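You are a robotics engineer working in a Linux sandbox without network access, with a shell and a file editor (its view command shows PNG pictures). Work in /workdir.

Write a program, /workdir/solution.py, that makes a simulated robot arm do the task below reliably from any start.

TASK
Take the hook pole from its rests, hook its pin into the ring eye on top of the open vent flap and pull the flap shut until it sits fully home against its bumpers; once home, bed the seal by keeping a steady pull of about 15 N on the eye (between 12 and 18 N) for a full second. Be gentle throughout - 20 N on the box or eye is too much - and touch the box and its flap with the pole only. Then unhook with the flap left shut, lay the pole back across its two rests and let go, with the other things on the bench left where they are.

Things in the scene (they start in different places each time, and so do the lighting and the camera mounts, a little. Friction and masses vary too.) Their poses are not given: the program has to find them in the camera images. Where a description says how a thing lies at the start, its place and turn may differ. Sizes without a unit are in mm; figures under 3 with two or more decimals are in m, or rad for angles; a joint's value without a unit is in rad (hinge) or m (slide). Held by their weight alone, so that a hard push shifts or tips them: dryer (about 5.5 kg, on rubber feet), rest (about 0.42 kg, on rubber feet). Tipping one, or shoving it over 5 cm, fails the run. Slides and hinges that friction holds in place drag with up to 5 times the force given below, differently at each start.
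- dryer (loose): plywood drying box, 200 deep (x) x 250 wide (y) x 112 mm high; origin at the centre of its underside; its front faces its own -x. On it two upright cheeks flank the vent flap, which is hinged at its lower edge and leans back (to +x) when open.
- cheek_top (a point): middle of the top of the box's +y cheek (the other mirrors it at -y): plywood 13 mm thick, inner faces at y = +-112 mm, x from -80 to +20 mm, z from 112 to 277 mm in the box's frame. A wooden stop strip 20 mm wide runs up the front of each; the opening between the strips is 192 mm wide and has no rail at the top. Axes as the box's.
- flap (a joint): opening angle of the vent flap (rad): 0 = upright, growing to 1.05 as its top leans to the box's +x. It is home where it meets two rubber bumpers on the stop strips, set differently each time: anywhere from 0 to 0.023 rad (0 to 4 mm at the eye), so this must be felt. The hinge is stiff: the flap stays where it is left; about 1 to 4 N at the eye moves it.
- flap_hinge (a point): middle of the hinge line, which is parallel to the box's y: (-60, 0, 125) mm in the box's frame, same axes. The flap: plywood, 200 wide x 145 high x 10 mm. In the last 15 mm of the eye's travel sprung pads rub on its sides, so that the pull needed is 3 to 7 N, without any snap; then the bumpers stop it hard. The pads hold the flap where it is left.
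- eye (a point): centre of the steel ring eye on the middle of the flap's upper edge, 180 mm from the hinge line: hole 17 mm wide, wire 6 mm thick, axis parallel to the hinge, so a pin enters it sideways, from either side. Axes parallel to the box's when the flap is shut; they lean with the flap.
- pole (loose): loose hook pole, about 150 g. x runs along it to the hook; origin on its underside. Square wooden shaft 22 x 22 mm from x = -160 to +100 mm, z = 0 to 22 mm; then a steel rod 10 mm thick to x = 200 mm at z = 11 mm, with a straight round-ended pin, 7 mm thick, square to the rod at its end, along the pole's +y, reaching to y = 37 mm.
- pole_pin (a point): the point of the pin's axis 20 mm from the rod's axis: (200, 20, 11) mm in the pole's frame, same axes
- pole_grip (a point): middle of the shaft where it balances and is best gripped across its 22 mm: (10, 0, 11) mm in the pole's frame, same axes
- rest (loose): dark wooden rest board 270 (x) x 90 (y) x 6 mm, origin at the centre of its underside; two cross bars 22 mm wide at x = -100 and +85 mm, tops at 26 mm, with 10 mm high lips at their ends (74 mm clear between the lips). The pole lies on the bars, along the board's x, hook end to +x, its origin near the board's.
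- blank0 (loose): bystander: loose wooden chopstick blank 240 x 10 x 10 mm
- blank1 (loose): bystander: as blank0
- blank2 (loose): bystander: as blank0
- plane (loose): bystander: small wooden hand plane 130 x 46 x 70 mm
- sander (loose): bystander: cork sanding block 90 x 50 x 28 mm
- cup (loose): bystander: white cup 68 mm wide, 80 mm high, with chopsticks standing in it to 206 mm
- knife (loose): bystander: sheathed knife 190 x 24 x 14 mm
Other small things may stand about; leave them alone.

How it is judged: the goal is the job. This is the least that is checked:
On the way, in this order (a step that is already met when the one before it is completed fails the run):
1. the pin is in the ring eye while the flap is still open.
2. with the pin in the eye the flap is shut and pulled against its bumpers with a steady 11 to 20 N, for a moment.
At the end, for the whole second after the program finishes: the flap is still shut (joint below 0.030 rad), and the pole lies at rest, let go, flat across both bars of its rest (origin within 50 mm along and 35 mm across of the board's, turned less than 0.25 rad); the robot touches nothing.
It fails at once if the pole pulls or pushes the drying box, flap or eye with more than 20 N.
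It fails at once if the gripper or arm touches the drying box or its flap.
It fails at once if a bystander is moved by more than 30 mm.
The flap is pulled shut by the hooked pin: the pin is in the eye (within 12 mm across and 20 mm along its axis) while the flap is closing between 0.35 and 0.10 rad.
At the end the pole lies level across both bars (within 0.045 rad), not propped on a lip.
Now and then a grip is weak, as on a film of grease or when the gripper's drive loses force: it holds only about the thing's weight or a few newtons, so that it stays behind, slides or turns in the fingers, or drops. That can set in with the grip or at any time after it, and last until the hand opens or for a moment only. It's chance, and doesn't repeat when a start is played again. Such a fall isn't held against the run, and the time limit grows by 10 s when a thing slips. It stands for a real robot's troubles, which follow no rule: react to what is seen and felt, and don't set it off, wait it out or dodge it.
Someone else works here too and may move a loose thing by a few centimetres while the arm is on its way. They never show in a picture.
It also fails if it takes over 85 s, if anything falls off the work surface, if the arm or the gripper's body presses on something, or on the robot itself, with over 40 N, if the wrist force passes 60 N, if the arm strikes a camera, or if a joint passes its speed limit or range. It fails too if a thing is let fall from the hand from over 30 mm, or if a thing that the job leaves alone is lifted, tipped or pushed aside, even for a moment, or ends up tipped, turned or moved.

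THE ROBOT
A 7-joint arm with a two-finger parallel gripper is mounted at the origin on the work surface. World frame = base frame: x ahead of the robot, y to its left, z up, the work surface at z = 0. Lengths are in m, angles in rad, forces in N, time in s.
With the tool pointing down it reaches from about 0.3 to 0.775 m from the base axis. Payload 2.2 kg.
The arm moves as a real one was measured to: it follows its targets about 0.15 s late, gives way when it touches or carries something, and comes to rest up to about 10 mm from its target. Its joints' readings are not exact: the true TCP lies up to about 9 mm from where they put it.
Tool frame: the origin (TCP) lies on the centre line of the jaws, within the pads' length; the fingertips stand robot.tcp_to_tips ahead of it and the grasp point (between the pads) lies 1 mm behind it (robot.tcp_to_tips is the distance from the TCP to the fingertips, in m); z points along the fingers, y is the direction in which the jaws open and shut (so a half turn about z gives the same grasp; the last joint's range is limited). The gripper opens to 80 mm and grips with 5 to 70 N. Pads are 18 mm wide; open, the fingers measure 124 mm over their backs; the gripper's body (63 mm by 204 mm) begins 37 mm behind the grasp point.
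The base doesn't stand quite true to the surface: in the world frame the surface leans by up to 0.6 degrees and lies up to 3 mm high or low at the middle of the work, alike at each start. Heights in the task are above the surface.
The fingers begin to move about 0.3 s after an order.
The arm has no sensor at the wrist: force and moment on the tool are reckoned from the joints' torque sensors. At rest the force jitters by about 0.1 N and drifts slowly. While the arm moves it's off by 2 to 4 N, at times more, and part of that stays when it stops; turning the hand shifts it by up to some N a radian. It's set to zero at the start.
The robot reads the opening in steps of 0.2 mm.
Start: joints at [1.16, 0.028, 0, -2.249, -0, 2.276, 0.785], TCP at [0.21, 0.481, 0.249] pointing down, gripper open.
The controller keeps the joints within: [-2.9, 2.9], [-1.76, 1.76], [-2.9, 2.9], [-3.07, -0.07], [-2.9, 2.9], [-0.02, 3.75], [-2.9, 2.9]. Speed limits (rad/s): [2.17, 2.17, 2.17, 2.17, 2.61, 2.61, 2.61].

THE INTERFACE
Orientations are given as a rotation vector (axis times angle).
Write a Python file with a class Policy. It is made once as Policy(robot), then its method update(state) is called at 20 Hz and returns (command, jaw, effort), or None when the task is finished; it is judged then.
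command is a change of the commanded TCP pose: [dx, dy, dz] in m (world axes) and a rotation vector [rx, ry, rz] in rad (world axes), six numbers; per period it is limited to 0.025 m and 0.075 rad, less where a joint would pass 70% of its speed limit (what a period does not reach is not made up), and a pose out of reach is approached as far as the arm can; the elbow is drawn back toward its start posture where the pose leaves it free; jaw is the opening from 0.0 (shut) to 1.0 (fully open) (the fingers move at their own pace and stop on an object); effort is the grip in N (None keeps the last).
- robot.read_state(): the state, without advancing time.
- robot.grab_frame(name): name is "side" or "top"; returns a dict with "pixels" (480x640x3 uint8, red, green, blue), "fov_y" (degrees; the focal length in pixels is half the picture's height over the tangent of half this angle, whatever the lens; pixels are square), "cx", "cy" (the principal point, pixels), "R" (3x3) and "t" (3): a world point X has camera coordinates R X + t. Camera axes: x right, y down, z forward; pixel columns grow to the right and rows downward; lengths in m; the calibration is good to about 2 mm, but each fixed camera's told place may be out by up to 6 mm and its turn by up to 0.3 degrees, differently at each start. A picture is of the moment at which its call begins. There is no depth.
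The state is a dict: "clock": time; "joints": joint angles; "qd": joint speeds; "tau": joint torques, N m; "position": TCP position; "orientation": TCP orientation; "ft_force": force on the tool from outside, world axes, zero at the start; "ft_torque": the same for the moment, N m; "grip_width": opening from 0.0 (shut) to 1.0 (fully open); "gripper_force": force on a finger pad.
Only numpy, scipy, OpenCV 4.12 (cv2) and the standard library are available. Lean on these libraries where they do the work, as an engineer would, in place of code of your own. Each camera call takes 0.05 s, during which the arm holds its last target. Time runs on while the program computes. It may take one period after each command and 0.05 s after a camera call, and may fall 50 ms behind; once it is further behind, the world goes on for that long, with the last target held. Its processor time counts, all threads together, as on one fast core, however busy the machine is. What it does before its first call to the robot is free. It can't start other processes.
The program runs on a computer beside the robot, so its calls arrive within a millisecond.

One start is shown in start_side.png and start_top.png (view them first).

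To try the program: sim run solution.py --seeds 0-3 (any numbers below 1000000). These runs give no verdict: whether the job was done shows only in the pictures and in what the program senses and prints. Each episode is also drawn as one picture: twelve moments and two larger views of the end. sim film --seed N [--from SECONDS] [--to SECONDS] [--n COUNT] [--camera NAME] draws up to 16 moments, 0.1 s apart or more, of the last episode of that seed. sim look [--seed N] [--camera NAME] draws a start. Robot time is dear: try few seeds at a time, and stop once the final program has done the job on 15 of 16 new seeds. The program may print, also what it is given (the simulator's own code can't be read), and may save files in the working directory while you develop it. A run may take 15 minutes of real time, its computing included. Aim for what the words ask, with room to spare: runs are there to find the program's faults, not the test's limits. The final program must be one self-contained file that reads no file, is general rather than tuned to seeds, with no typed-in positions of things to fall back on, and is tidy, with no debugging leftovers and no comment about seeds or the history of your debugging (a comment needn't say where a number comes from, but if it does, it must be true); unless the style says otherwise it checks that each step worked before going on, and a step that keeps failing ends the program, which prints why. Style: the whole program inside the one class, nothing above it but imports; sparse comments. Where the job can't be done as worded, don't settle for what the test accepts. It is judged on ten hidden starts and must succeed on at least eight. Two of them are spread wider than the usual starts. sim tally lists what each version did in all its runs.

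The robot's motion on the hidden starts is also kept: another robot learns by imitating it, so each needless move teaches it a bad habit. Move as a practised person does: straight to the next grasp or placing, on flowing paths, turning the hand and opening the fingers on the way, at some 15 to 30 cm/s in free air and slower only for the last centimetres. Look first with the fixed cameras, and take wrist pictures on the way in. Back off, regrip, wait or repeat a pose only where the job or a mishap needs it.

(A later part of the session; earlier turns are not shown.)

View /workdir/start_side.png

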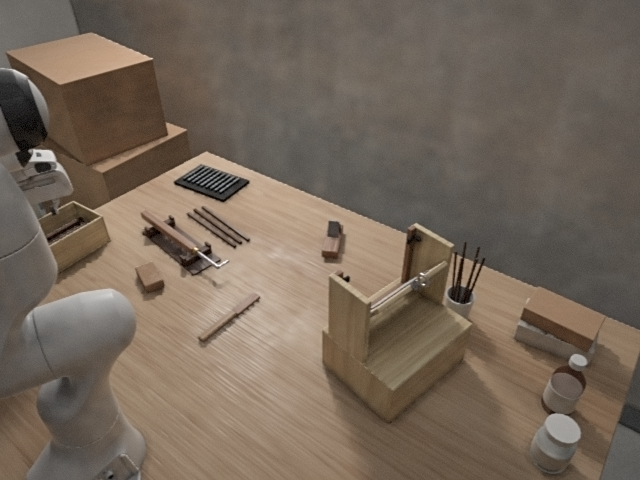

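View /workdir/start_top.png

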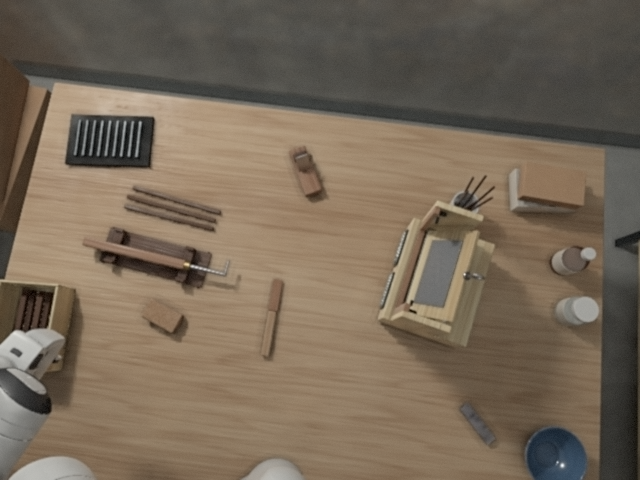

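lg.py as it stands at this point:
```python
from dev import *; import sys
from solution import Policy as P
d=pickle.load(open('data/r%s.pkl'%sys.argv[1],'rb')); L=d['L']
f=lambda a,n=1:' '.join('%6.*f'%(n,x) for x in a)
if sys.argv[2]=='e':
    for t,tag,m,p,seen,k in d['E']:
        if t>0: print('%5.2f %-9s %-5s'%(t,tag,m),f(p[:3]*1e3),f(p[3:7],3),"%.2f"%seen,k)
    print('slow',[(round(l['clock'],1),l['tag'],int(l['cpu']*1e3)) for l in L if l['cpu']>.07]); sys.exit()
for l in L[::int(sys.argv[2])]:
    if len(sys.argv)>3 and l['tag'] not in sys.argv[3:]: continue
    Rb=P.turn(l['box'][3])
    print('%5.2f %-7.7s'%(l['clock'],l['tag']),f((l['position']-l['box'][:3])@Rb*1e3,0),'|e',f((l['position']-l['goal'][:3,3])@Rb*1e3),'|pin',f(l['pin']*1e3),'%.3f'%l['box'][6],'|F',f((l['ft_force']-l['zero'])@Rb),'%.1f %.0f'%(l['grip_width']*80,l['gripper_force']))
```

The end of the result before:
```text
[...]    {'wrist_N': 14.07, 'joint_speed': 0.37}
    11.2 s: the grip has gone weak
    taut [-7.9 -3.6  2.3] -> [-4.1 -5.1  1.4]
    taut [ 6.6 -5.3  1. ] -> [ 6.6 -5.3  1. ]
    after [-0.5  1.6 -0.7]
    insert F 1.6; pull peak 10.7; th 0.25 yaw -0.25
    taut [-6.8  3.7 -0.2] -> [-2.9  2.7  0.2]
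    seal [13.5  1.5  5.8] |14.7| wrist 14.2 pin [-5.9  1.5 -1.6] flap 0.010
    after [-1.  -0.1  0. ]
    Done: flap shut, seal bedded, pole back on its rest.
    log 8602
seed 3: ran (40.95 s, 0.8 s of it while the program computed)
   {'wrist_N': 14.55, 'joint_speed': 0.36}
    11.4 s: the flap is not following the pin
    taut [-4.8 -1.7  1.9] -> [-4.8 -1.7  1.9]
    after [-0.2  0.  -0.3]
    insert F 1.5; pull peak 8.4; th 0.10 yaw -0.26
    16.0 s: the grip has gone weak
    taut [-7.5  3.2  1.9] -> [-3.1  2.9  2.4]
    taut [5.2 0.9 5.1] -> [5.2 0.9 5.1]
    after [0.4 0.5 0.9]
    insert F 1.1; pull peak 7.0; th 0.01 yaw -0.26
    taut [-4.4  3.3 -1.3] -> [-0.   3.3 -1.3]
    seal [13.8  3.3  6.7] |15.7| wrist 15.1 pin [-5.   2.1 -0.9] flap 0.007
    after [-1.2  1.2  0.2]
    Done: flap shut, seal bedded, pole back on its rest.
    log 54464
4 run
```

```bash
cd /workdir && export OMP_NUM_THREADS=1 OPENBLAS_NUM_THREADS=1; python3 lg.py 54464 e | awk '$1<13'; python3 lg.py 54464 2 | awk '$1>7 && $1<13'
```

```bash
cd /workdir && export OMP_NUM_THREADS=1 OPENBLAS_NUM_THREADS=1; python3 lg.py 53733 e ; python3 lg.py 53733 3 | awk '$1>3 && $1<22'
```

```text
 1.95 pick_up   rest   601.8  156.6   -0.2  4.442  0.000  0.000  0.000 0.66 4
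 2.00 pick_up   pole   600.0  146.7   36.6  4.455 -0.000  0.000  0.000 0.70 4
 2.80 pick_up   rest   601.8  156.6   -0.2  4.438  0.000  0.000  0.000 0.67 6
 2.85 pick_up   pole   600.0  146.9   36.5  4.454 -0.000  0.000  0.000 0.70 6
 5.70 hook      box    487.0 -211.1   -0.8  4.450 -0.001  0.001  0.584 0.64 8
 5.75 hook      pole    -4.8   -4.0    5.0  0.004 -0.018  0.001  0.000 0.51 8
 5.80 hook      pole    -5.0   -2.7   -1.5  0.004  0.003  0.001  0.000 0.50 8
 5.85 hook      pole    -4.9   -2.8   -0.7  0.005  0.005  0.001  0.000 0.50 8
 6.40 hook      box    487.0 -211.0   -0.8  4.449 -0.001  0.001  0.584 0.62 10
 6.45 hook      pole    -4.7   -1.2   -1.7  0.005 -0.012 -0.000  0.000 0.68 10
 6.50 hook      pole    -4.7   -1.4   -1.4  0.006 -0.010 -0.000  0.000 0.68 10
 6.55 hook      pole    -4.6   -1.5   -1.1  0.006 -0.009 -0.000  0.000 0.68 10
 7.65 hook      box    487.0 -210.8   -0.8  4.450 -0.001  0.001  0.588 0.61 12
 7.70 hook      pole    -3.3   -1.5   -0.8  0.006 -0.016  0.001  0.000 0.60 12
 7.75 hook      pole    -5.7   -1.8    0.7  0.005 -0.009  0.001  0.000 0.61 12
 7.80 hook      pole    -5.5   -1.8    1.0  0.005 -0.008  0.001  0.000 0.61 12
 9.85 pull_shut flap   487.1 -210.7   -0.8  4.450 -0.001  0.001  0.530 0.60 14
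10.75 pull_shut flap   487.1 -210.7   -0.8  4.450 -0.001  0.001 -0.019 0.56 16
11.30 pull_shut flap   487.1 -210.7   -0.8  4.450 -0.001  0.001  0.116 0.62 18
11.30 pull_shut pole   -12.7   -2.0   -1.0  0.004 -0.016  0.002  0.000 0.60 18
11.35 pull_shut pole    -5.8   -1.9   -0.3  0.006 -0.006  0.001  0.000 0.64 18
11.40 pull_shut pole    -5.9   -2.0   -0.1  0.006 -0.005  0.001  0.000 0.63 18
12.70 hook      box    487.0 -210.9   -0.8  4.452 -0.001  0.001  0.099 0.60 20
12.75 hook      pole    -5.1   -2.0    0.3  0.005 -0.011  0.001  0.000 0.64 20
12.80 hook      pole    -5.1   -2.0    0.7  0.006 -0.009  0.001  0.000 0.65 20
12.85 hook      pole    -5.1   -2.2    0.9  0.006 -0.007  0.001  0.000 0.65 20
 7.05 hook      -156    -45    311 |e   -8.6    5.6    2.9 |pin  -12.6  -32.6    8.2 0.595 |F    0.6    0.7   -1.5 21.2 70
 7.15 hook      -151    -46    307 |e   -5.8    4.8    0.6 |pin   -7.6  -33.2    3.2 0.595 |F    0.6    1.1   -1.9 21.2 70
 7.25 hook      -147    -46    303 |e   -4.0    4.7   -1.0 |pin   -4.5  -33.1   -0.3 0.595 |F    0.4    1.7   -1.6 21.2 70
 7.35 hook      -145    -46    301 |e   -3.0    4.8   -1.9 |pin   -2.6  -32.9   -2.3 0.595 |F    0.4    1.1   -1.9 21.2 70
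 7.45 hook      -144    -46    301 |e   -1.8    5.0   -2.7 |pin   -1.4  -32.5   -3.1 0.595 |F    0.2    0.8   -1.9 21.2 70
 7.65 hook      -143    -45    301 |e   -0.5    5.4   -2.2 |pin   -0.1  -31.7   -2.4 0.595 |F    0.3    1.4   -1.9 21.2 70
 7.75 hook      -143    -45    302 |e   -0.4    5.5   -1.5 |pin   -0.0  -31.5   -1.7 0.595 |F    0.2    1.3   -2.0 21.2 70
 7.85 hook      -143    -45    303 |e   -0.6    5.4   -0.2 |pin   -0.7  -31.7    1.2 0.595 |F    0.2    1.3   -2.1 21.2 70
 7.95 hook      -143    -45    303 |e   -0.8    5.4    1.1 |pin   -0.6  -31.5    1.9 0.595 |F    0.2    1.3   -2.0 21.2 70
 8.05 hook      -142    -45    303 |e   -0.6    4.1    1.5 |pin   -0.3  -31.4    2.3 0.595 |F   -0.0    0.1    0.0 21.2 70
 8.15 hook      -142    -45    303 |e   -0.1   -0.0    1.4 |pin    0.2  -31.4    2.3 0.595 |F    0.0   -0.0   -0.2 21.2 70
 8.25 hook      -141    -45    303 |e    0.3   -3.8    1.6 |pin    0.7  -30.9    2.5 0.595 |F   -0.0   -0.0   -0.3 21.2 70
 8.35 hook      -141    -44    304 |e    0.7   -6.7    2.1 |pin    1.0  -29.4    2.9 0.595 |F    0.1    0.0   -0.1 21.2 70
 8.45 hook      -141    -43    304 |e    1.2   -9.1    2.7 |pin    1.5  -27.4    3.2 0.595 |F    0.3   -0.6   -0.3 21.2 70
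 8.55 hook      -140    -40    305 |e    1.6  -10.3    3.3 |pin    1.9  -24.2    3.8 0.595 |F    0.3   -0.8   -0.5 21.2 70
 8.65 hook      -140    -35    305 |e    1.8   -9.9    3.3 |pin    2.1  -19.4    4.1 0.595 |F   -0.4   -0.4   -0.3 21.2 70
 8.75 hook      -140    -30    304 |e    1.7   -7.9    2.6 |pin    2.1  -13.9    3.8 0.595 |F   -0.9   -1.1   -0.1 21.2 70
 8.85 hook      -140    -24    303 |e    1.5   -4.6    1.4 |pin    2.0   -8.2    3.1 0.595 |F   -0.9   -0.6   -0.3 21.2 70
 8.95 hook      -140    -20    302 |e    1.4   -1.1    0.2 |pin    1.9   -3.2    2.4 0.595 |F   -1.1   -0.5   -0.1 21.2 70
 9.05 pull_sh   -141    -16    301 |e    1.9    2.6   -1.2 |pin   -2.7    0.5    4.9 0.624 |F   -1.1   -0.5   -0.4 21.2 70
 9.15 pull_sh   -141    -14    300 |e    3.2    4.9   -3.1 |pin   -3.0    2.8    4.4 0.624 |F   -0.7   -0.5   -0.1 21.2 70
 9.25 pull_sh   -142    -13    300 |e    5.0    6.4   -4.8 |pin   -3.2    4.0    4.2 0.619 |F   -0.5   -0.8   -0.0 21.2 70
 9.35 pull_sh   -144    -12    301 |e    6.9    7.9   -6.3 |pin   -3.3    5.3    4.1 0.607 |F   -0.4   -1.2   -0.3 21.2 70
 9.45 pull_sh   -147    -11    303 |e    8.8   10.0   -7.1 |pin   -3.7    6.9    3.5 0.589 |F   -0.0   -1.0   -0.2 21.2 70
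 9.55 pull_sh   -150    -11    304 |e   11.4   12.5   -6.1 |pin   -4.1    8.6    2.9 0.570 |F    2.9   -1.3    0.1 21.2 70
 9.65 pull_sh   -152    -11    305 |e   18.7   16.2   -9.5 |pin   -4.5    9.2    2.2 0.555 |F    4.0   -0.7    0.0 21.2 70
 9.85 pull_sh   -166    -13    308 |e   13.1   16.2   -1.8 |pin   -5.9    8.1   -0.8 0.480 |F    3.4    0.3    1.3 21.2 70
 9.95 pull_sh   -171    -15    309 |e   13.3   16.3    3.5 |pin   -5.6    6.9   -0.2 0.444 |F    3.7    1.5    2.5 21.2 70
10.05 pull_sh   -177    -18    308 |e   13.2   13.4    6.7 |pin   -4.9    3.4    1.2 0.407 |F    2.9    0.6    1.4 21.2 70
10.15 pull_sh   -184    -22    304 |e   11.7   10.0    7.5 |pin   -4.9    0.1    1.2 0.367 |F    3.0    0.7    1.7 21.2 70
10.25 pull_sh   -190    -24    299 |e   10.9    7.3    6.9 |pin   -5.1   -2.4    0.5 0.333 |F    3.7    0.5    0.7 21.2 70
10.35 pull_sh   -196    -25    293 |e   11.1    6.0    6.8 |pin   -5.0   -3.4    0.6 0.302 |F    3.6    0.2    0.6 21.2 70
10.45 pull_sh   -201    -25    288 |e   11.2    5.5    7.2 |pin   -4.9   -3.5    0.9 0.271 |F    3.0   -0.8    0.6 21.2 70
10.55 pull_sh   -206    -25    283 |e   14.1    5.1   11.6 |pin   -4.9   -3.4    0.9 0.238 |F    2.5   -0.1    0.6 21.2 70
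10.75 pull_sh   -216    -25    271 |e    6.6    5.2    4.5 |pin  -10.9   -3.3    2.2 0.204 |F    2.9    0.8   -0.1 21.2 70
10.85 pull_sh   -220    -24    266 |e    2.7    5.6   -1.1 |pin  -16.0   -3.1    3.1 0.204 |F    2.1   -0.2    0.7 21.2 70
10.95 pull_sh   -222    -23    261 |e    0.2    6.3   -5.5 |pin  -19.5   -2.8    3.1 0.204 |F    1.5   -0.8    0.1 21.2 70
11.05 pull_sh   -223    -22    260 |e   -0.2    7.3   -6.2 |pin  -20.2   -2.6    3.9 0.204 |F    1.3   -0.6    0.0 21.2 70
11.20 pull_sh   -223    -21    262 |e   -0.5    8.5   -4.5 |pin  -20.5   -1.7    5.6 0.204 |F    1.0   -0.3   -0.1 21.2 70
11.35 pull_sh   -223    -21    262 |e   -0.5    8.6   -4.4 |pin   -5.0   -1.6    3.3 0.116 |F    1.1   -0.5   -0.4 21.2 70
11.45 hook      -223    -21    262 |e   -0.5    8.6   -4.3 |pin   -4.8   -1.7    1.9 0.116 |F    1.0   -0.5   -0.5 21.2 70
11.55 hook      -223    -21    262 |e   -0.5    8.6   -4.3 |pin   -4.8   -1.7    2.0 0.116 |F    1.2   -0.5   -0.6 21.2 70
11.65 hook      -223    -21    262 |e    0.0    3.8    0.0 |pin   -4.8   -1.6    2.2 0.116 |F    1.0   -0.5   -0.5 21.2 70
11.75 hook      -223    -21    263 |e   -0.1    9.7    0.1 |pin   -4.9   -1.7    2.4 0.116 |F    1.5   -0.2   -0.7 21.2 70
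11.85 hook      -223    -22    262 |e   -0.2   14.7    0.0 |pin   -5.2   -2.6    2.8 0.116 |F    2.3    0.6   -0.3 21.2 70
11.95 hook      -224    -25    261 |e   -0.7   18.0   -1.4 |pin   -5.9   -5.0    2.3 0.116 |F    1.7    1.4   -0.2 21.2 70
12.05 hook      -225    -30    259 |e   -1.5   18.4   -3.3 |pin   -7.0   -9.7    1.2 0.116 |F    2.1    0.9   -0.3 21.2 70
12.15 hook      -225    -36    258 |e   -2.0   15.6   -4.0 |pin   -7.7  -15.9    1.3 0.116 |F    0.5    0.3   -1.2 21.2 70
12.25 hook      -226    -42    259 |e   -3.2   11.4   -3.4 |pin   -8.9  -22.4    2.3 0.116 |F   -0.3    0.5   -0.9 21.2 70
12.35 hook      -227    -48    260 |e   -3.8    7.0   -2.2 |pin   -9.6  -28.1    3.7 0.116 |F   -0.5    0.1   -0.6 21.2 70
12.45 hook      -226    -53    261 |e   -3.0    2.3   -1.3 |pin   -8.7  -32.7    4.7 0.116 |F   -0.2    0.0   -0.3 21.2 70
12.60 hook      -223    -57    261 |e   -3.5   -3.5    6.3 |pin   -5.8  -37.2    5.0 0.116 |F   -0.8   -0.1   -0.7 21.2 70
12.75 hook      -221    -59    259 |e   -4.5   -6.4   16.8 |pin   -0.4  -39.5    3.4 0.099 |F   -0.4    0.1   -0.4 21.2 70
12.85 hook      -217    -60    255 |e   -3.6   -8.8   19.5 |pin    2.2  -41.6    2.3 0.099 |F   -0.4   -0.6    1.3 21.2 70
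12.95 hook      -213    -61    244 |e   -0.7  -10.3   12.0 |pin    4.2  -42.4    0.0 0.099 |F   -0.1   -0.2   -0.8 21.2 70
```

```text
 1.77 pick_up   rest   456.4  331.9    1.1  5.011  0.000  0.000  0.000 0.64 4
 1.82 pick_up   pole   453.4  310.5   37.1  4.956  0.000  0.000  0.000 0.73 4
 2.32 pick_up   rest   456.6  331.2    1.2  5.011  0.000  0.000  0.000 0.65 6
 2.37 pick_up   pole   453.4  311.0   37.0  4.956  0.000  0.000  0.000 0.72 6
 4.77 pick_up   rest   457.1  331.4    0.6  5.002  0.000  0.000  0.000 0.66 8
 4.82 pick_up   pole   454.6  311.8   37.1  4.946 -0.000  0.000  0.000 0.68 8
 5.07 pick_up   rest   456.9  331.3    0.7  5.004  0.000  0.000  0.000 0.67 10
 5.12 pick_up   pole   454.7  311.7   36.9  4.947 -0.000  0.000  0.000 0.69 10
 7.17 hook      box    470.2 -231.3   -1.1  4.604  0.006 -0.003  0.838 0.68 12
 7.22 hook      pole     2.2   -0.8    0.9  0.007 -0.009  0.002  0.000 0.68 12
 7.27 hook      pole     1.8   -0.9    1.5  0.007 -0.004  0.002  0.000 0.69 12
 7.32 hook      pole     1.7   -0.8    1.5  0.007 -0.003  0.002  0.000 0.69 12
 8.12 hook      box    470.3 -231.3   -1.1  4.603  0.006 -0.003  0.839 0.63 14
 8.17 hook      pole     0.8    0.4    1.4  0.007  0.002  0.002  0.000 0.73 14
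 8.22 hook      pole     0.7    0.7    1.0  0.004 -0.000  0.001  0.000 0.72 14
 8.27 hook      pole     0.8    0.1    2.0  0.008  0.005  0.002  0.000 0.73 14
 9.57 hook      box    470.3 -231.5   -1.1  4.604  0.006 -0.003  0.838 0.63 16
 9.62 hook      pole     1.0    0.1    2.1  0.010  0.010  0.000  0.000 0.63 16
 9.67 hook      pole     1.1    0.1    2.4  0.010  0.011  0.001  0.000 0.63 16
 9.72 hook      pole     1.0    0.1    2.5  0.010  0.012  0.001  0.000 0.63 16
11.62 pull_shut flap   470.3 -231.3   -1.1  4.603  0.006 -0.003  0.820 0.74 18
12.52 pull_shut flap   470.3 -231.3   -1.1  4.603  0.006 -0.003  0.437 0.58 20
13.42 pull_shut flap   470.3 -231.3   -1.1  4.603  0.006 -0.003  0.131 0.58 22
13.97 bed_seal  pole    -0.7   -2.8    6.1  0.002 -0.001  0.002  0.000 0.60 24
14.02 bed_seal  pole    -1.0   -2.9    6.1  0.002 -0.001  0.002  0.000 0.60 24
14.07 bed_seal  pole    -0.9   -3.0    6.4  0.002  0.000  0.002  0.000 0.60 24
18.27 bed_seal  flap   470.3 -231.3   -1.1  4.603  0.006 -0.003  0.019 0.73 26
21.37 lay_down  rest   455.7  334.3    0.6  5.009  0.000  0.000  0.000 0.68 28
21.42 lay_down  pole    -0.3   -0.5    3.0  0.007 -0.004  0.002  0.000 0.70 28
21.47 lay_down  pole    -0.6   -0.6    3.3  0.008 -0.001  0.002  0.000 0.71 28
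21.52 lay_down  pole    -2.2   -0.6    4.1  0.008  0.005  0.001  0.000 0.71 28
22.17 lay_down  rest   456.0  331.5    1.2  5.012  0.000  0.000  0.000 0.66 30
22.22 lay_down  pole    -0.1    0.2   -0.2  0.005 -0.011  0.001  0.000 0.67 30
22.27 lay_down  pole    -0.1    0.1   -0.0  0.005 -0.010  0.001  0.000 0.67 30
22.32 lay_down  pole    -0.9    0.0    0.2  0.006 -0.007  0.001  0.000 0.67 30
25.67 withdraw  rest   457.3  330.5    0.8  5.011  0.000  0.000  0.000 0.66 32
25.72 withdraw  pole   456.9  320.9   37.8  5.024  0.000  0.000  0.000 0.72 32
25.72 withdraw  flap   470.3 -231.3   -1.1  4.603  0.006 -0.003  0.022 0.78 32
slow [(0.0, 'pick_up', 826)]
 3.02 pick_up   -534    -80     49 |e    3.2   -3.8    7.1 |pin    0.0    0.0    0.0 0.838 |F    1.5   -4.6   -3.3 60.0 0
 3.17 pick_up   -535    -78     43 |e    2.4   -2.4    4.8 |pin    0.0    0.0    0.0 0.838 |F    1.6   -3.8   -3.5 60.0 0
 3.32 pick_up   -535    -78     40 |e    1.8   -1.5    2.8 |pin    0.0    0.0    0.0 0.838 |F    1.7   -4.2   -2.8 60.0 0
 3.47 pick_up   -536    -77     38 |e    1.2   -0.7    0.4 |pin    0.0    0.0    0.0 0.838 |F    1.6   -4.9   -2.8 53.8 0
 3.62 pick_up   -537    -76     37 |e    0.5    0.1   -0.3 |pin    0.0    0.0    0.0 0.838 |F    1.7   -5.0   -3.0 39.4 0
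 3.77 pick_up   -537    -76     37 |e   -0.0    0.6   -0.1 |pin    0.0    0.0    0.0 0.838 |F    1.7   -5.0   -3.0 24.5 0
 3.92 lay_dow   -538    -75     37 |e   -0.4    0.8    0.1 |pin -439.5    7.4 -209.6 0.838 |F    0.4   -0.4    0.6 21.9 5
 4.07 lay_dow   -538    -75     37 |e   -0.4    0.9    0.1 |pin    0.0    0.0    0.0 0.838 |F   -0.2   -0.3    0.5 21.2 70
 4.22 lay_dow   -538    -75     37 |e   -0.4    0.9    0.1 |pin    0.0    0.0    0.0 0.838 |F   -0.2   -0.2    0.4 21.2 70
 4.37 lay_dow   -537    -75     37 |e   -0.3    1.0    0.1 |pin    0.0    0.0    0.0 0.838 |F    0.1   -0.3   -0.0 27.4 0
 4.52 pick_up   -537    -75     37 |e    0.1    1.3   -0.0 |pin    0.0    0.0    0.0 0.838 |F    0.1   -0.2    0.0 41.7 0
 4.77 pick_up   -537    -75     37 |e    0.1    1.3   -0.0 |pin    0.0    0.0    0.0 0.838 |F    0.1   -0.3    0.0 59.5 0
 4.97 pick_up   -537    -75     37 |e    0.8    0.3   -0.1 |pin    0.0    0.0    0.0 0.838 |F    0.0   -0.2    0.2 60.0 0
 5.17 pick_up   -537    -75     37 |e    0.7    0.4    0.1 |pin    0.0    0.0    0.0 0.838 |F    0.4   -0.4    0.2 60.0 0
 5.32 pick_up   -538    -74     37 |e    0.4    0.6    0.2 |pin    0.0    0.0    0.0 0.838 |F    0.3   -0.4    0.2 60.0 0
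 5.47 pick_up   -538    -74     37 |e    0.4    0.7    0.0 |pin    0.0    0.0    0.0 0.838 |F    0.2   -0.4    0.2 57.8 0
 5.62 pick_up   -538    -74     37 |e    0.4    0.7   -0.1 |pin    0.0    0.0    0.0 0.838 |F    0.3   -0.4    0.2 44.3 0
 5.77 pick_up   -538    -74     37 |e    0.4    0.7   -0.1 |pin    0.0    0.0    0.0 0.838 |F    0.3   -0.3    0.1 29.6 0
 5.92 hook      -538    -74     37 |e    0.3    0.7   -3.8 |pin -440.0    8.1 -209.7 0.838 |F    0.4    0.3    0.4 21.2 70
 6.07 hook      -538    -74     37 |e   -0.1    0.8  -18.6 |pin -440.3    8.3 -209.6 0.838 |F    0.2    0.1   -1.4 21.2 70
 6.22 hook      -541    -72     41 |e   -3.9    3.3  -41.5 |pin -443.9   11.0 -206.9 0.838 |F    0.5    0.7   -2.8 21.2 70
 6.37 hook      -546    -67     58 |e  -10.0    7.4  -59.7 |pin -448.4   14.9 -190.5 0.838 |F   -0.6    1.0   -3.2 21.2 70
 6.52 hook      -548    -63     95 |e  -16.0   10.3  -60.7 |pin -450.4   18.5 -153.5 0.838 |F   -0.6    0.4   -1.9 21.2 70
 6.67 hook      -546    -61    138 |e  -21.8   10.8  -55.3 |pin -447.8   19.8 -109.8 0.838 |F   -1.8    0.6   -1.1 21.2 70
 6.82 hook      -537    -60    179 |e  -28.0    9.4  -51.8 |pin -438.8   18.9  -70.2 0.838 |F   -1.1   -0.4   -1.9 21.2 70
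 6.97 hook      -524    -57    216 |e  -48.6    7.0  -62.7 |pin -424.3   17.3  -35.3 0.838 |F   -1.3   -0.2   -1.0 21.2 70
 7.22 hook      -486    -51    273 |e  -45.0    9.4  -36.3 |pin -383.7   14.8   12.6 0.838 |F   -2.7    1.2   -0.6 21.2 70
 7.37 hook      -456    -48    299 |e  -47.3    9.1  -30.7 |pin -350.0   12.6   35.1 0.838 |F   -1.7    1.2   -0.6 21.2 70
 7.52 hook      -421    -44    323 |e  -45.8    9.3  -23.2 |pin -313.2    9.2   51.4 0.838 |F   -2.2    2.5    0.2 21.2 70
 7.67 hook      -386    -42    340 |e  -46.0    8.3  -17.5 |pin -277.2    4.2   61.4 0.838 |F   -2.8    2.2   -0.1 21.2 70
 7.82 hook      -349    -39    353 |e  -46.3    8.0  -13.0 |pin -240.8   -0.6   66.8 0.838 |F   -1.9    2.4    0.5 21.2 70
 8.02 hook      -298    -36    363 |e  -56.0    8.4   -6.6 |pin -189.9   -6.7   69.0 0.838 |F   -1.1    2.6    1.4 21.2 70
 8.22 hook      -251    -36    367 |e  -44.7    8.8    0.5 |pin -143.5  -13.1   66.1 0.838 |F   -3.0    2.0    1.9 21.2 70
 8.37 hook      -213    -38    365 |e  -41.8    9.0    6.9 |pin -107.5  -17.7   59.5 0.838 |F   -1.4    2.8    1.9 21.2 70
 8.52 hook      -176    -42    358 |e  -33.4    6.5   12.5 |pin  -70.8  -26.0   50.4 0.838 |F   -1.7    3.1    1.9 21.2 70
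 8.67 hook      -146    -48    347 |e  -23.4    2.1   14.3 |pin  -41.3  -33.7   37.8 0.838 |F   -1.6    2.0    1.3 21.2 70
 8.82 hook      -126    -53    334 |e  -13.1   -2.0   11.7 |pin  -21.1  -37.9   24.6 0.838 |F   -2.2    2.4    1.2 21.2 70
 8.97 hook      -113    -56    324 |e   -5.9   -4.4    7.7 |pin   -8.9  -39.5   14.4 0.838 |F   -1.3    2.0    1.8 21.2 70
 9.12 hook      -107    -55    317 |e   -2.3   -4.2    4.0 |pin   -2.9  -38.5    7.1 0.838 |F   -1.0    1.7    1.5 21.2 70
 9.27 hook      -105    -54    313 |e   -1.7   -2.6    1.3 |pin   -1.0  -36.5    2.7 0.838 |F   -1.7    1.8    2.5 21.2 70
 9.47 hook      -104    -52    309 |e   -0.6   -0.5   -2.3 |pin    0.1  -34.2   -0.8 0.838 |F   -1.5    2.2    1.9 21.2 70
 9.67 hook      -104    -51    308 |e   -0.7    0.4   -3.1 |pin   -0.0  -33.2   -1.7 0.838 |F   -1.2    1.9    1.9 21.2 70
 9.82 hook      -105    -51    309 |e   -0.9   -0.7   -2.5 |pin   -0.5  -32.6   -2.1 0.838 |F    0.0    0.2   -0.0 21.2 70
 9.97 hook      -105    -50    309 |e   -1.0   -6.5   -1.8 |pin   -0.6  -32.3   -1.3 0.838 |F    0.5   -0.3   -0.0 21.2 70
10.12 hook      -105    -47    310 |e   -1.2   -9.0   -0.8 |pin   -0.8  -28.4   -0.3 0.838 |F   -0.4   -0.1    0.2 21.2 70
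10.27 hook      -105    -40    311 |e   -1.0   -8.5   -0.3 |pin   -0.7  -21.8    0.3 0.838 |F    0.1    0.3   -0.2 21.2 70
10.42 hook      -105    -33    310 |e   -0.9   -7.2   -1.0 |pin   -0.4  -14.6   -0.1 0.838 |F   -0.4    0.2    0.2 21.2 70
10.57 hook      -105    -26    309 |e   -0.7   -4.5   -1.8 |pin   -0.1   -7.7   -0.4 0.838 |F   -0.7    0.1   -0.2 21.2 70
10.72 hook      -104    -20    309 |e   -0.5   -0.6   -2.1 |pin    0.2   -1.6   -0.4 0.838 |F   -0.7    0.5    0.5 21.2 70
10.87 pull_sh   -104    -16    309 |e    0.9    3.3   -3.7 |pin   -3.2    2.2    3.8 0.870 |F   -0.9    0.2    0.6 21.2 70
11.02 pull_sh   -105    -14    309 |e    3.4    5.3   -6.8 |pin   -3.2    3.6    3.8 0.867 |F   -0.8    0.2   -0.1 21.2 70
11.17 pull_sh   -107    -13    311 |e    6.2    8.1  -10.3 |pin   -3.4    5.8    3.7 0.851 |F   -0.3   -0.3   -0.7 21.2 70
11.32 pull_sh   -108    -11    313 |e   11.4   12.4  -14.4 |pin   -3.0    8.3    4.1 0.834 |F    3.0   -1.0   -2.2 21.2 70
11.52 pull_sh   -111    -11    316 |e   21.7   17.6  -19.8 |pin   -2.4    9.0    4.6 0.811 |F    5.8   -1.1   -4.0 21.2 70
11.72 pull_sh   -122    -13    325 |e   21.4   18.4   -6.5 |pin   -3.3    8.3    3.8 0.731 |F    6.1    0.7   -2.6 21.2 70
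11.87 pull_sh   -135    -14    327 |e   18.6   19.9    0.8 |pin   -5.0    7.7    1.7 0.657 |F    6.2    1.6   -2.0 21.2 70
12.02 pull_sh   -148    -17    323 |e   15.9   19.0    1.7 |pin   -5.7    5.6    0.3 0.594 |F    6.9    2.5   -2.1 21.2 70
12.17 pull_sh   -158    -21    317 |e   15.1   16.3    2.9 |pin   -5.4    2.3    0.5 0.538 |F    6.2    2.2   -2.2 21.2 70
12.32 pull_sh   -168    -24    312 |e   19.3   12.8    4.1 |pin   -4.9   -1.3    1.3 0.482 |F    5.0    1.5   -2.2 21.2 70
12.57 pull_sh   -184    -28    305 |e   14.2    8.4    7.4 |pin   -4.5   -4.6    2.2 0.391 |F    4.8    1.8   -2.5 21.2 70
12.72 pull_sh   -192    -27    299 |e   15.3    7.4   10.3 |pin   -4.6   -4.6    2.1 0.347 |F    5.4    1.7   -2.7 21.2 70
12.87 pull_sh   -201    -28    288 |e   14.8    6.2    9.0 |pin   -5.2   -4.6   -0.2 0.299 |F    5.9    2.1   -1.6 21.2 70
13.02 pull_sh   -208    -28    278 |e   14.9    4.6    9.2 |pin   -5.4   -4.8   -1.0 0.251 |F    6.8    2.5   -2.0 21.2 70
13.17 pull_sh   -216    -27    269 |e   14.1    3.6   12.9 |pin   -5.3   -4.6   -1.1 0.199 |F    6.2    1.2   -1.7 21.2 70
13.42 pull_sh   -226    -26    252 |e    9.8    3.3   10.5 |pin   -5.3   -4.1   -2.8 0.121 |F    6.1   -0.8   -2.0 21.2 70
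13.57 pull_sh   -228    -25    244 |e    8.6    3.4   13.5 |pin   -5.1   -4.0   -2.1 0.093 |F    8.5   -0.2   -1.1 21.2 70
13.72 bed_sea   -226    -25    234 |e   12.4    3.4    6.0 |pin   -5.6   -3.9   -1.8 0.087 |F   11.7    1.0   -1.6 21.2 70
13.97 bed_sea   -230    -22    227 |e    8.6    5.7   -1.0 |pin  -11.7   -3.2   -2.6 0.087 |F    8.4   -0.8   -1.4 21.2 70
14.12 bed_sea   -230    -22    228 |e    6.5    6.2    0.5 |pin  -16.5   -7.5    3.3 0.087 |F    7.7   -0.8   -2.3 21.2 70
14.27 bed_sea   -230    -22    228 |e    2.2    6.2    2.7 |pin  -16.4   -7.5    3.5 0.087 |F    6.1   -1.3   -2.9 21.2 70
14.42 bed_sea   -229    -22    226 |e   -0.4    6.0    3.2 |pin  -15.5   -7.8    2.5 0.087 |F    3.7   -0.2   -3.2 21.2 70
14.57 bed_sea   -228    -22    224 |e   -2.5    5.3    2.0 |pin  -14.1   -8.2    0.6 0.087 |F    2.8   -0.1   -3.7 21.2 70
14.72 bed_sea   -225    -22    223 |e   -0.3    5.2    0.5 |pin  -12.0   -8.7   -0.5 0.087 |F    1.7    0.0   -4.7 21.2 70
14.87 bed_sea   -224    -22    222 |e    0.9    5.3    0.1 |pin  -11.0   -9.0   -0.6 0.087 |F    1.6    0.2   -4.9 21.2 70
15.02 bed_sea   -225    -22    222 |e    2.8    3.2    1.2 |pin  -11.4   -8.9   -0.4 0.087 |F    0.0   -0.2   -0.1 21.2 70
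15.17 bed_sea   -225    -22    222 |e    5.5    0.4    2.6 |pin  -12.1   -8.4   -0.7 0.087 |F    1.0   -0.5    0.6 21.2 70
15.32 bed_sea   -227    -21    222 |e    7.6   -1.2    3.6 |pin  -13.5   -7.1   -1.0 0.087 |F    3.3   -0.9    2.2 21.2 70
15.47 bed_sea   -227    -19    221 |e   10.5   -0.1    4.9 |pin  -14.1   -4.7   -1.2 0.087 |F    5.2   -1.7    2.8 21.2 70
15.62 bed_sea   -227    -16    221 |e   12.9    1.4    5.2 |pin  -14.4   -3.3   -1.7 0.087 |F    7.9   -1.7    4.5 21.2 70
15.77 bed_sea   -228    -15    220 |e   14.7    2.2    5.2 |pin  -14.8   -3.0   -2.1 0.087 |F    9.4   -1.7    5.2 21.2 70
15.92 bed_sea   -228    -14    220 |e   16.0    2.7    5.5 |pin  -15.1   -2.8   -1.9 0.087 |F   10.5   -2.2    5.7 21.2 70
16.07 bed_sea   -228    -14    220 |e   17.0    2.9    5.7 |pin  -15.4   -2.6   -1.6 0.087 |F   11.4   -2.3    5.9 21.2 70
16.22 bed_sea   -228    -13    220 |e   17.7    3.2    5.8 |pin  -15.7   -2.4   -1.4 0.087 |F   12.0   -2.5    6.3 21.2 70
16.37 bed_sea   -229    -13    220 |e   18.2    3.3    5.8 |pin  -15.9   -2.3   -1.1 0.087 |F   12.6   -2.8    6.4 21.2 70
16.52 bed_sea   -229    -13    220 |e   18.5    3.5    5.9 |pin  -16.1   -2.1   -0.8 0.087 |F   12.8   -2.8    6.3 21.2 70
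16.67 bed_sea   -229    -13    220 |e   18.8    3.6    6.0 |pin  -16.3   -2.1   -0.6 0.087 |F   12.9   -2.8    6.1 21.2 70
16.82 bed_sea   -229    -13    220 |e   19.1    3.7    6.1 |pin  -16.4   -2.0   -0.4 0.087 |F   13.1   -2.8    6.0 21.2 70
16.97 bed_sea   -229    -12    220 |e   19.2    3.7    6.1 |pin  -16.5   -1.9   -0.2 0.087 |F   13.4   -2.9    5.9 21.2 70
17.12 bed_sea   -229    -12    220 |e   19.3    3.7    6.1 |pin  -16.6   -1.9   -0.1 0.087 |F   13.3   -2.8    6.2 21.2 70
17.27 bed_sea   -229    -12    220 |e   19.4    3.7    6.1 |pin  -16.7   -1.9    0.0 0.087 |F   13.4   -2.9    5.9 21.2 70
17.42 bed_sea   -229    -12    220 |e   19.5    3.8    6.1 |pin  -16.8   -1.8    0.2 0.087 |F   13.6   -2.7    5.9 21.2 70
17.57 bed_sea   -229    -12    220 |e   19.4    3.9    6.2 |pin  -16.9   -1.7    0.4 0.087 |F   13.7   -2.8    5.6 21.2 70
17.72 bed_sea   -229    -12    220 |e   19.3    3.9    6.2 |pin  -16.9   -1.7    0.5 0.087 |F   13.5   -3.1    5.5 21.2 70
17.87 bed_sea   -229    -12    220 |e   19.4    3.9    6.3 |pin  -16.9   -1.7    0.6 0.087 |F   13.6   -3.0    5.5 21.2 70
18.02 bed_sea   -229    -12    220 |e   19.4    3.9    6.3 |pin  -17.0   -1.7    0.6 0.087 |F   13.5   -3.0    5.5 21.2 70
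18.27 lay_dow   -229    -12    220 |e   16.8    3.9    5.7 |pin   -4.8   -1.6    0.1 0.019 |F   13.4   -2.9    5.4 21.2 70
18.42 lay_dow   -228    -12    220 |e    9.6    3.9    4.4 |pin   -4.4   -1.7    0.2 0.019 |F   10.7   -2.8    4.2 21.2 70
18.57 lay_dow   -228    -12    220 |e    5.3    3.8    3.3 |pin   -3.6   -1.9    0.2 0.019 |F    5.9   -1.3    2.6 21.2 70
18.72 lay_dow   -227    -12    220 |e    2.5    3.8    2.2 |pin   -2.9   -2.0   -0.0 0.019 |F    3.1   -0.9    1.1 21.2 70
18.87 lay_dow   -226    -11    219 |e    1.0    5.0    0.9 |pin   -1.9   -0.6   -0.8 0.019 |F    1.6   -0.2    0.4 21.2 70
19.02 lay_dow   -225    -10    219 |e   -0.0    6.7   -0.8 |pin   -0.8    0.8   -1.5 0.019 |F    1.0    0.3   -0.1 21.2 70
19.17 lay_dow   -224    -10    219 |e   -0.1    7.8   -2.0 |pin    0.3    1.4   -1.5 0.019 |F    0.3    0.6   -0.4 21.2 70
19.32 lay_dow   -223    -10    219 |e   -0.0    1.2    0.0 |pin    1.1    1.6   -1.5 0.019 |F    0.1    0.5   -0.7 21.2 70
19.47 lay_dow   -223    -10    219 |e   -0.0    9.7   -0.0 |pin    1.1    1.7   -1.5 0.019 |F    0.4    0.5   -0.4 21.2 70
19.62 lay_dow   -224    -13    217 |e   -0.3   15.8   -2.0 |pin    0.6   -0.3   -3.2 0.019 |F    0.7    2.0    1.3 21.2 70
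19.77 lay_dow   -223    -20    216 |e    0.2   17.4   -3.0 |pin    1.0   -6.2   -4.1 0.019 |F    0.9    1.8    1.8 21.2 70
19.92 lay_dow   -223    -30    217 |e    0.4   13.2   -2.0 |pin    1.0  -14.6   -3.2 0.019 |F    0.7    1.4    1.3 21.2 70
20.07 lay_dow   -223    -41    218 |e    0.5    6.0   -1.4 |pin    1.1  -24.2   -2.6 0.019 |F   -0.7    0.5   -0.1 21.2 70
20.22 lay_dow   -222    -48    218 |e    2.1   -0.7   -2.2 |pin    1.5  -31.4   -2.7 0.019 |F   -0.3    0.2   -0.4 21.2 70
20.37 lay_dow   -222    -52    218 |e   11.9   -4.8   -6.9 |pin    1.5  -34.9   -2.1 0.019 |F    0.9    0.1   -0.6 21.2 70
20.52 lay_dow   -228    -52    221 |e   27.2   -7.1  -11.4 |pin   -4.2  -34.1    0.1 0.019 |F    1.6    0.8   -1.1 21.2 70
20.67 lay_dow   -247    -51    227 |e   40.9   -9.6  -12.7 |pin  -21.9  -31.2    2.7 0.019 |F    0.8    1.3   -2.0 21.2 70
20.82 lay_dow   -277    -50    238 |e   47.4  -11.2   -6.4 |pin  -50.9  -29.0   11.7 0.019 |F    1.3   -0.4    0.2 21.2 70
20.97 lay_dow   -314    -49    249 |e   47.3  -11.3   -0.3 |pin  -87.2  -25.8   18.6 0.019 |F    0.3   -0.1    0.0 21.2 70
21.12 lay_dow   -352    -48    252 |e   52.8   -8.9    0.6 |pin -123.7  -20.6   17.8 0.019 |F    0.4   -0.3   -0.0 21.2 70
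21.37 lay_dow   -414    -50    254 |e   43.0   -5.6    4.9 |pin -183.5  -13.5    9.0 0.019 |F   -0.9   -0.7    1.4 21.2 70
21.52 lay_dow   -445    -54    254 |e   42.5   -5.5   12.5 |pin -214.5  -11.4    2.7 0.019 |F   -0.5   -0.2   -0.4 21.2 70
21.67 lay_dow   -478    -61    250 |e   34.9   -5.4   21.5 |pin -246.6   -4.8  -12.2 0.019 |F   -1.1   -0.6   -0.2 21.2 70
21.82 lay_dow   -505    -66    238 |e   26.1   -5.3   29.3 |pin -274.6   -0.6  -33.8 0.019 |F   -1.7   -0.5    1.8 21.2 70
21.97 lay_dow   -525    -70    219 |e   20.2   -2.1   50.7 |pin -296.5    4.4  -61.3 0.019 |F   -1.3   -2.5    1.8 21.2 70
```

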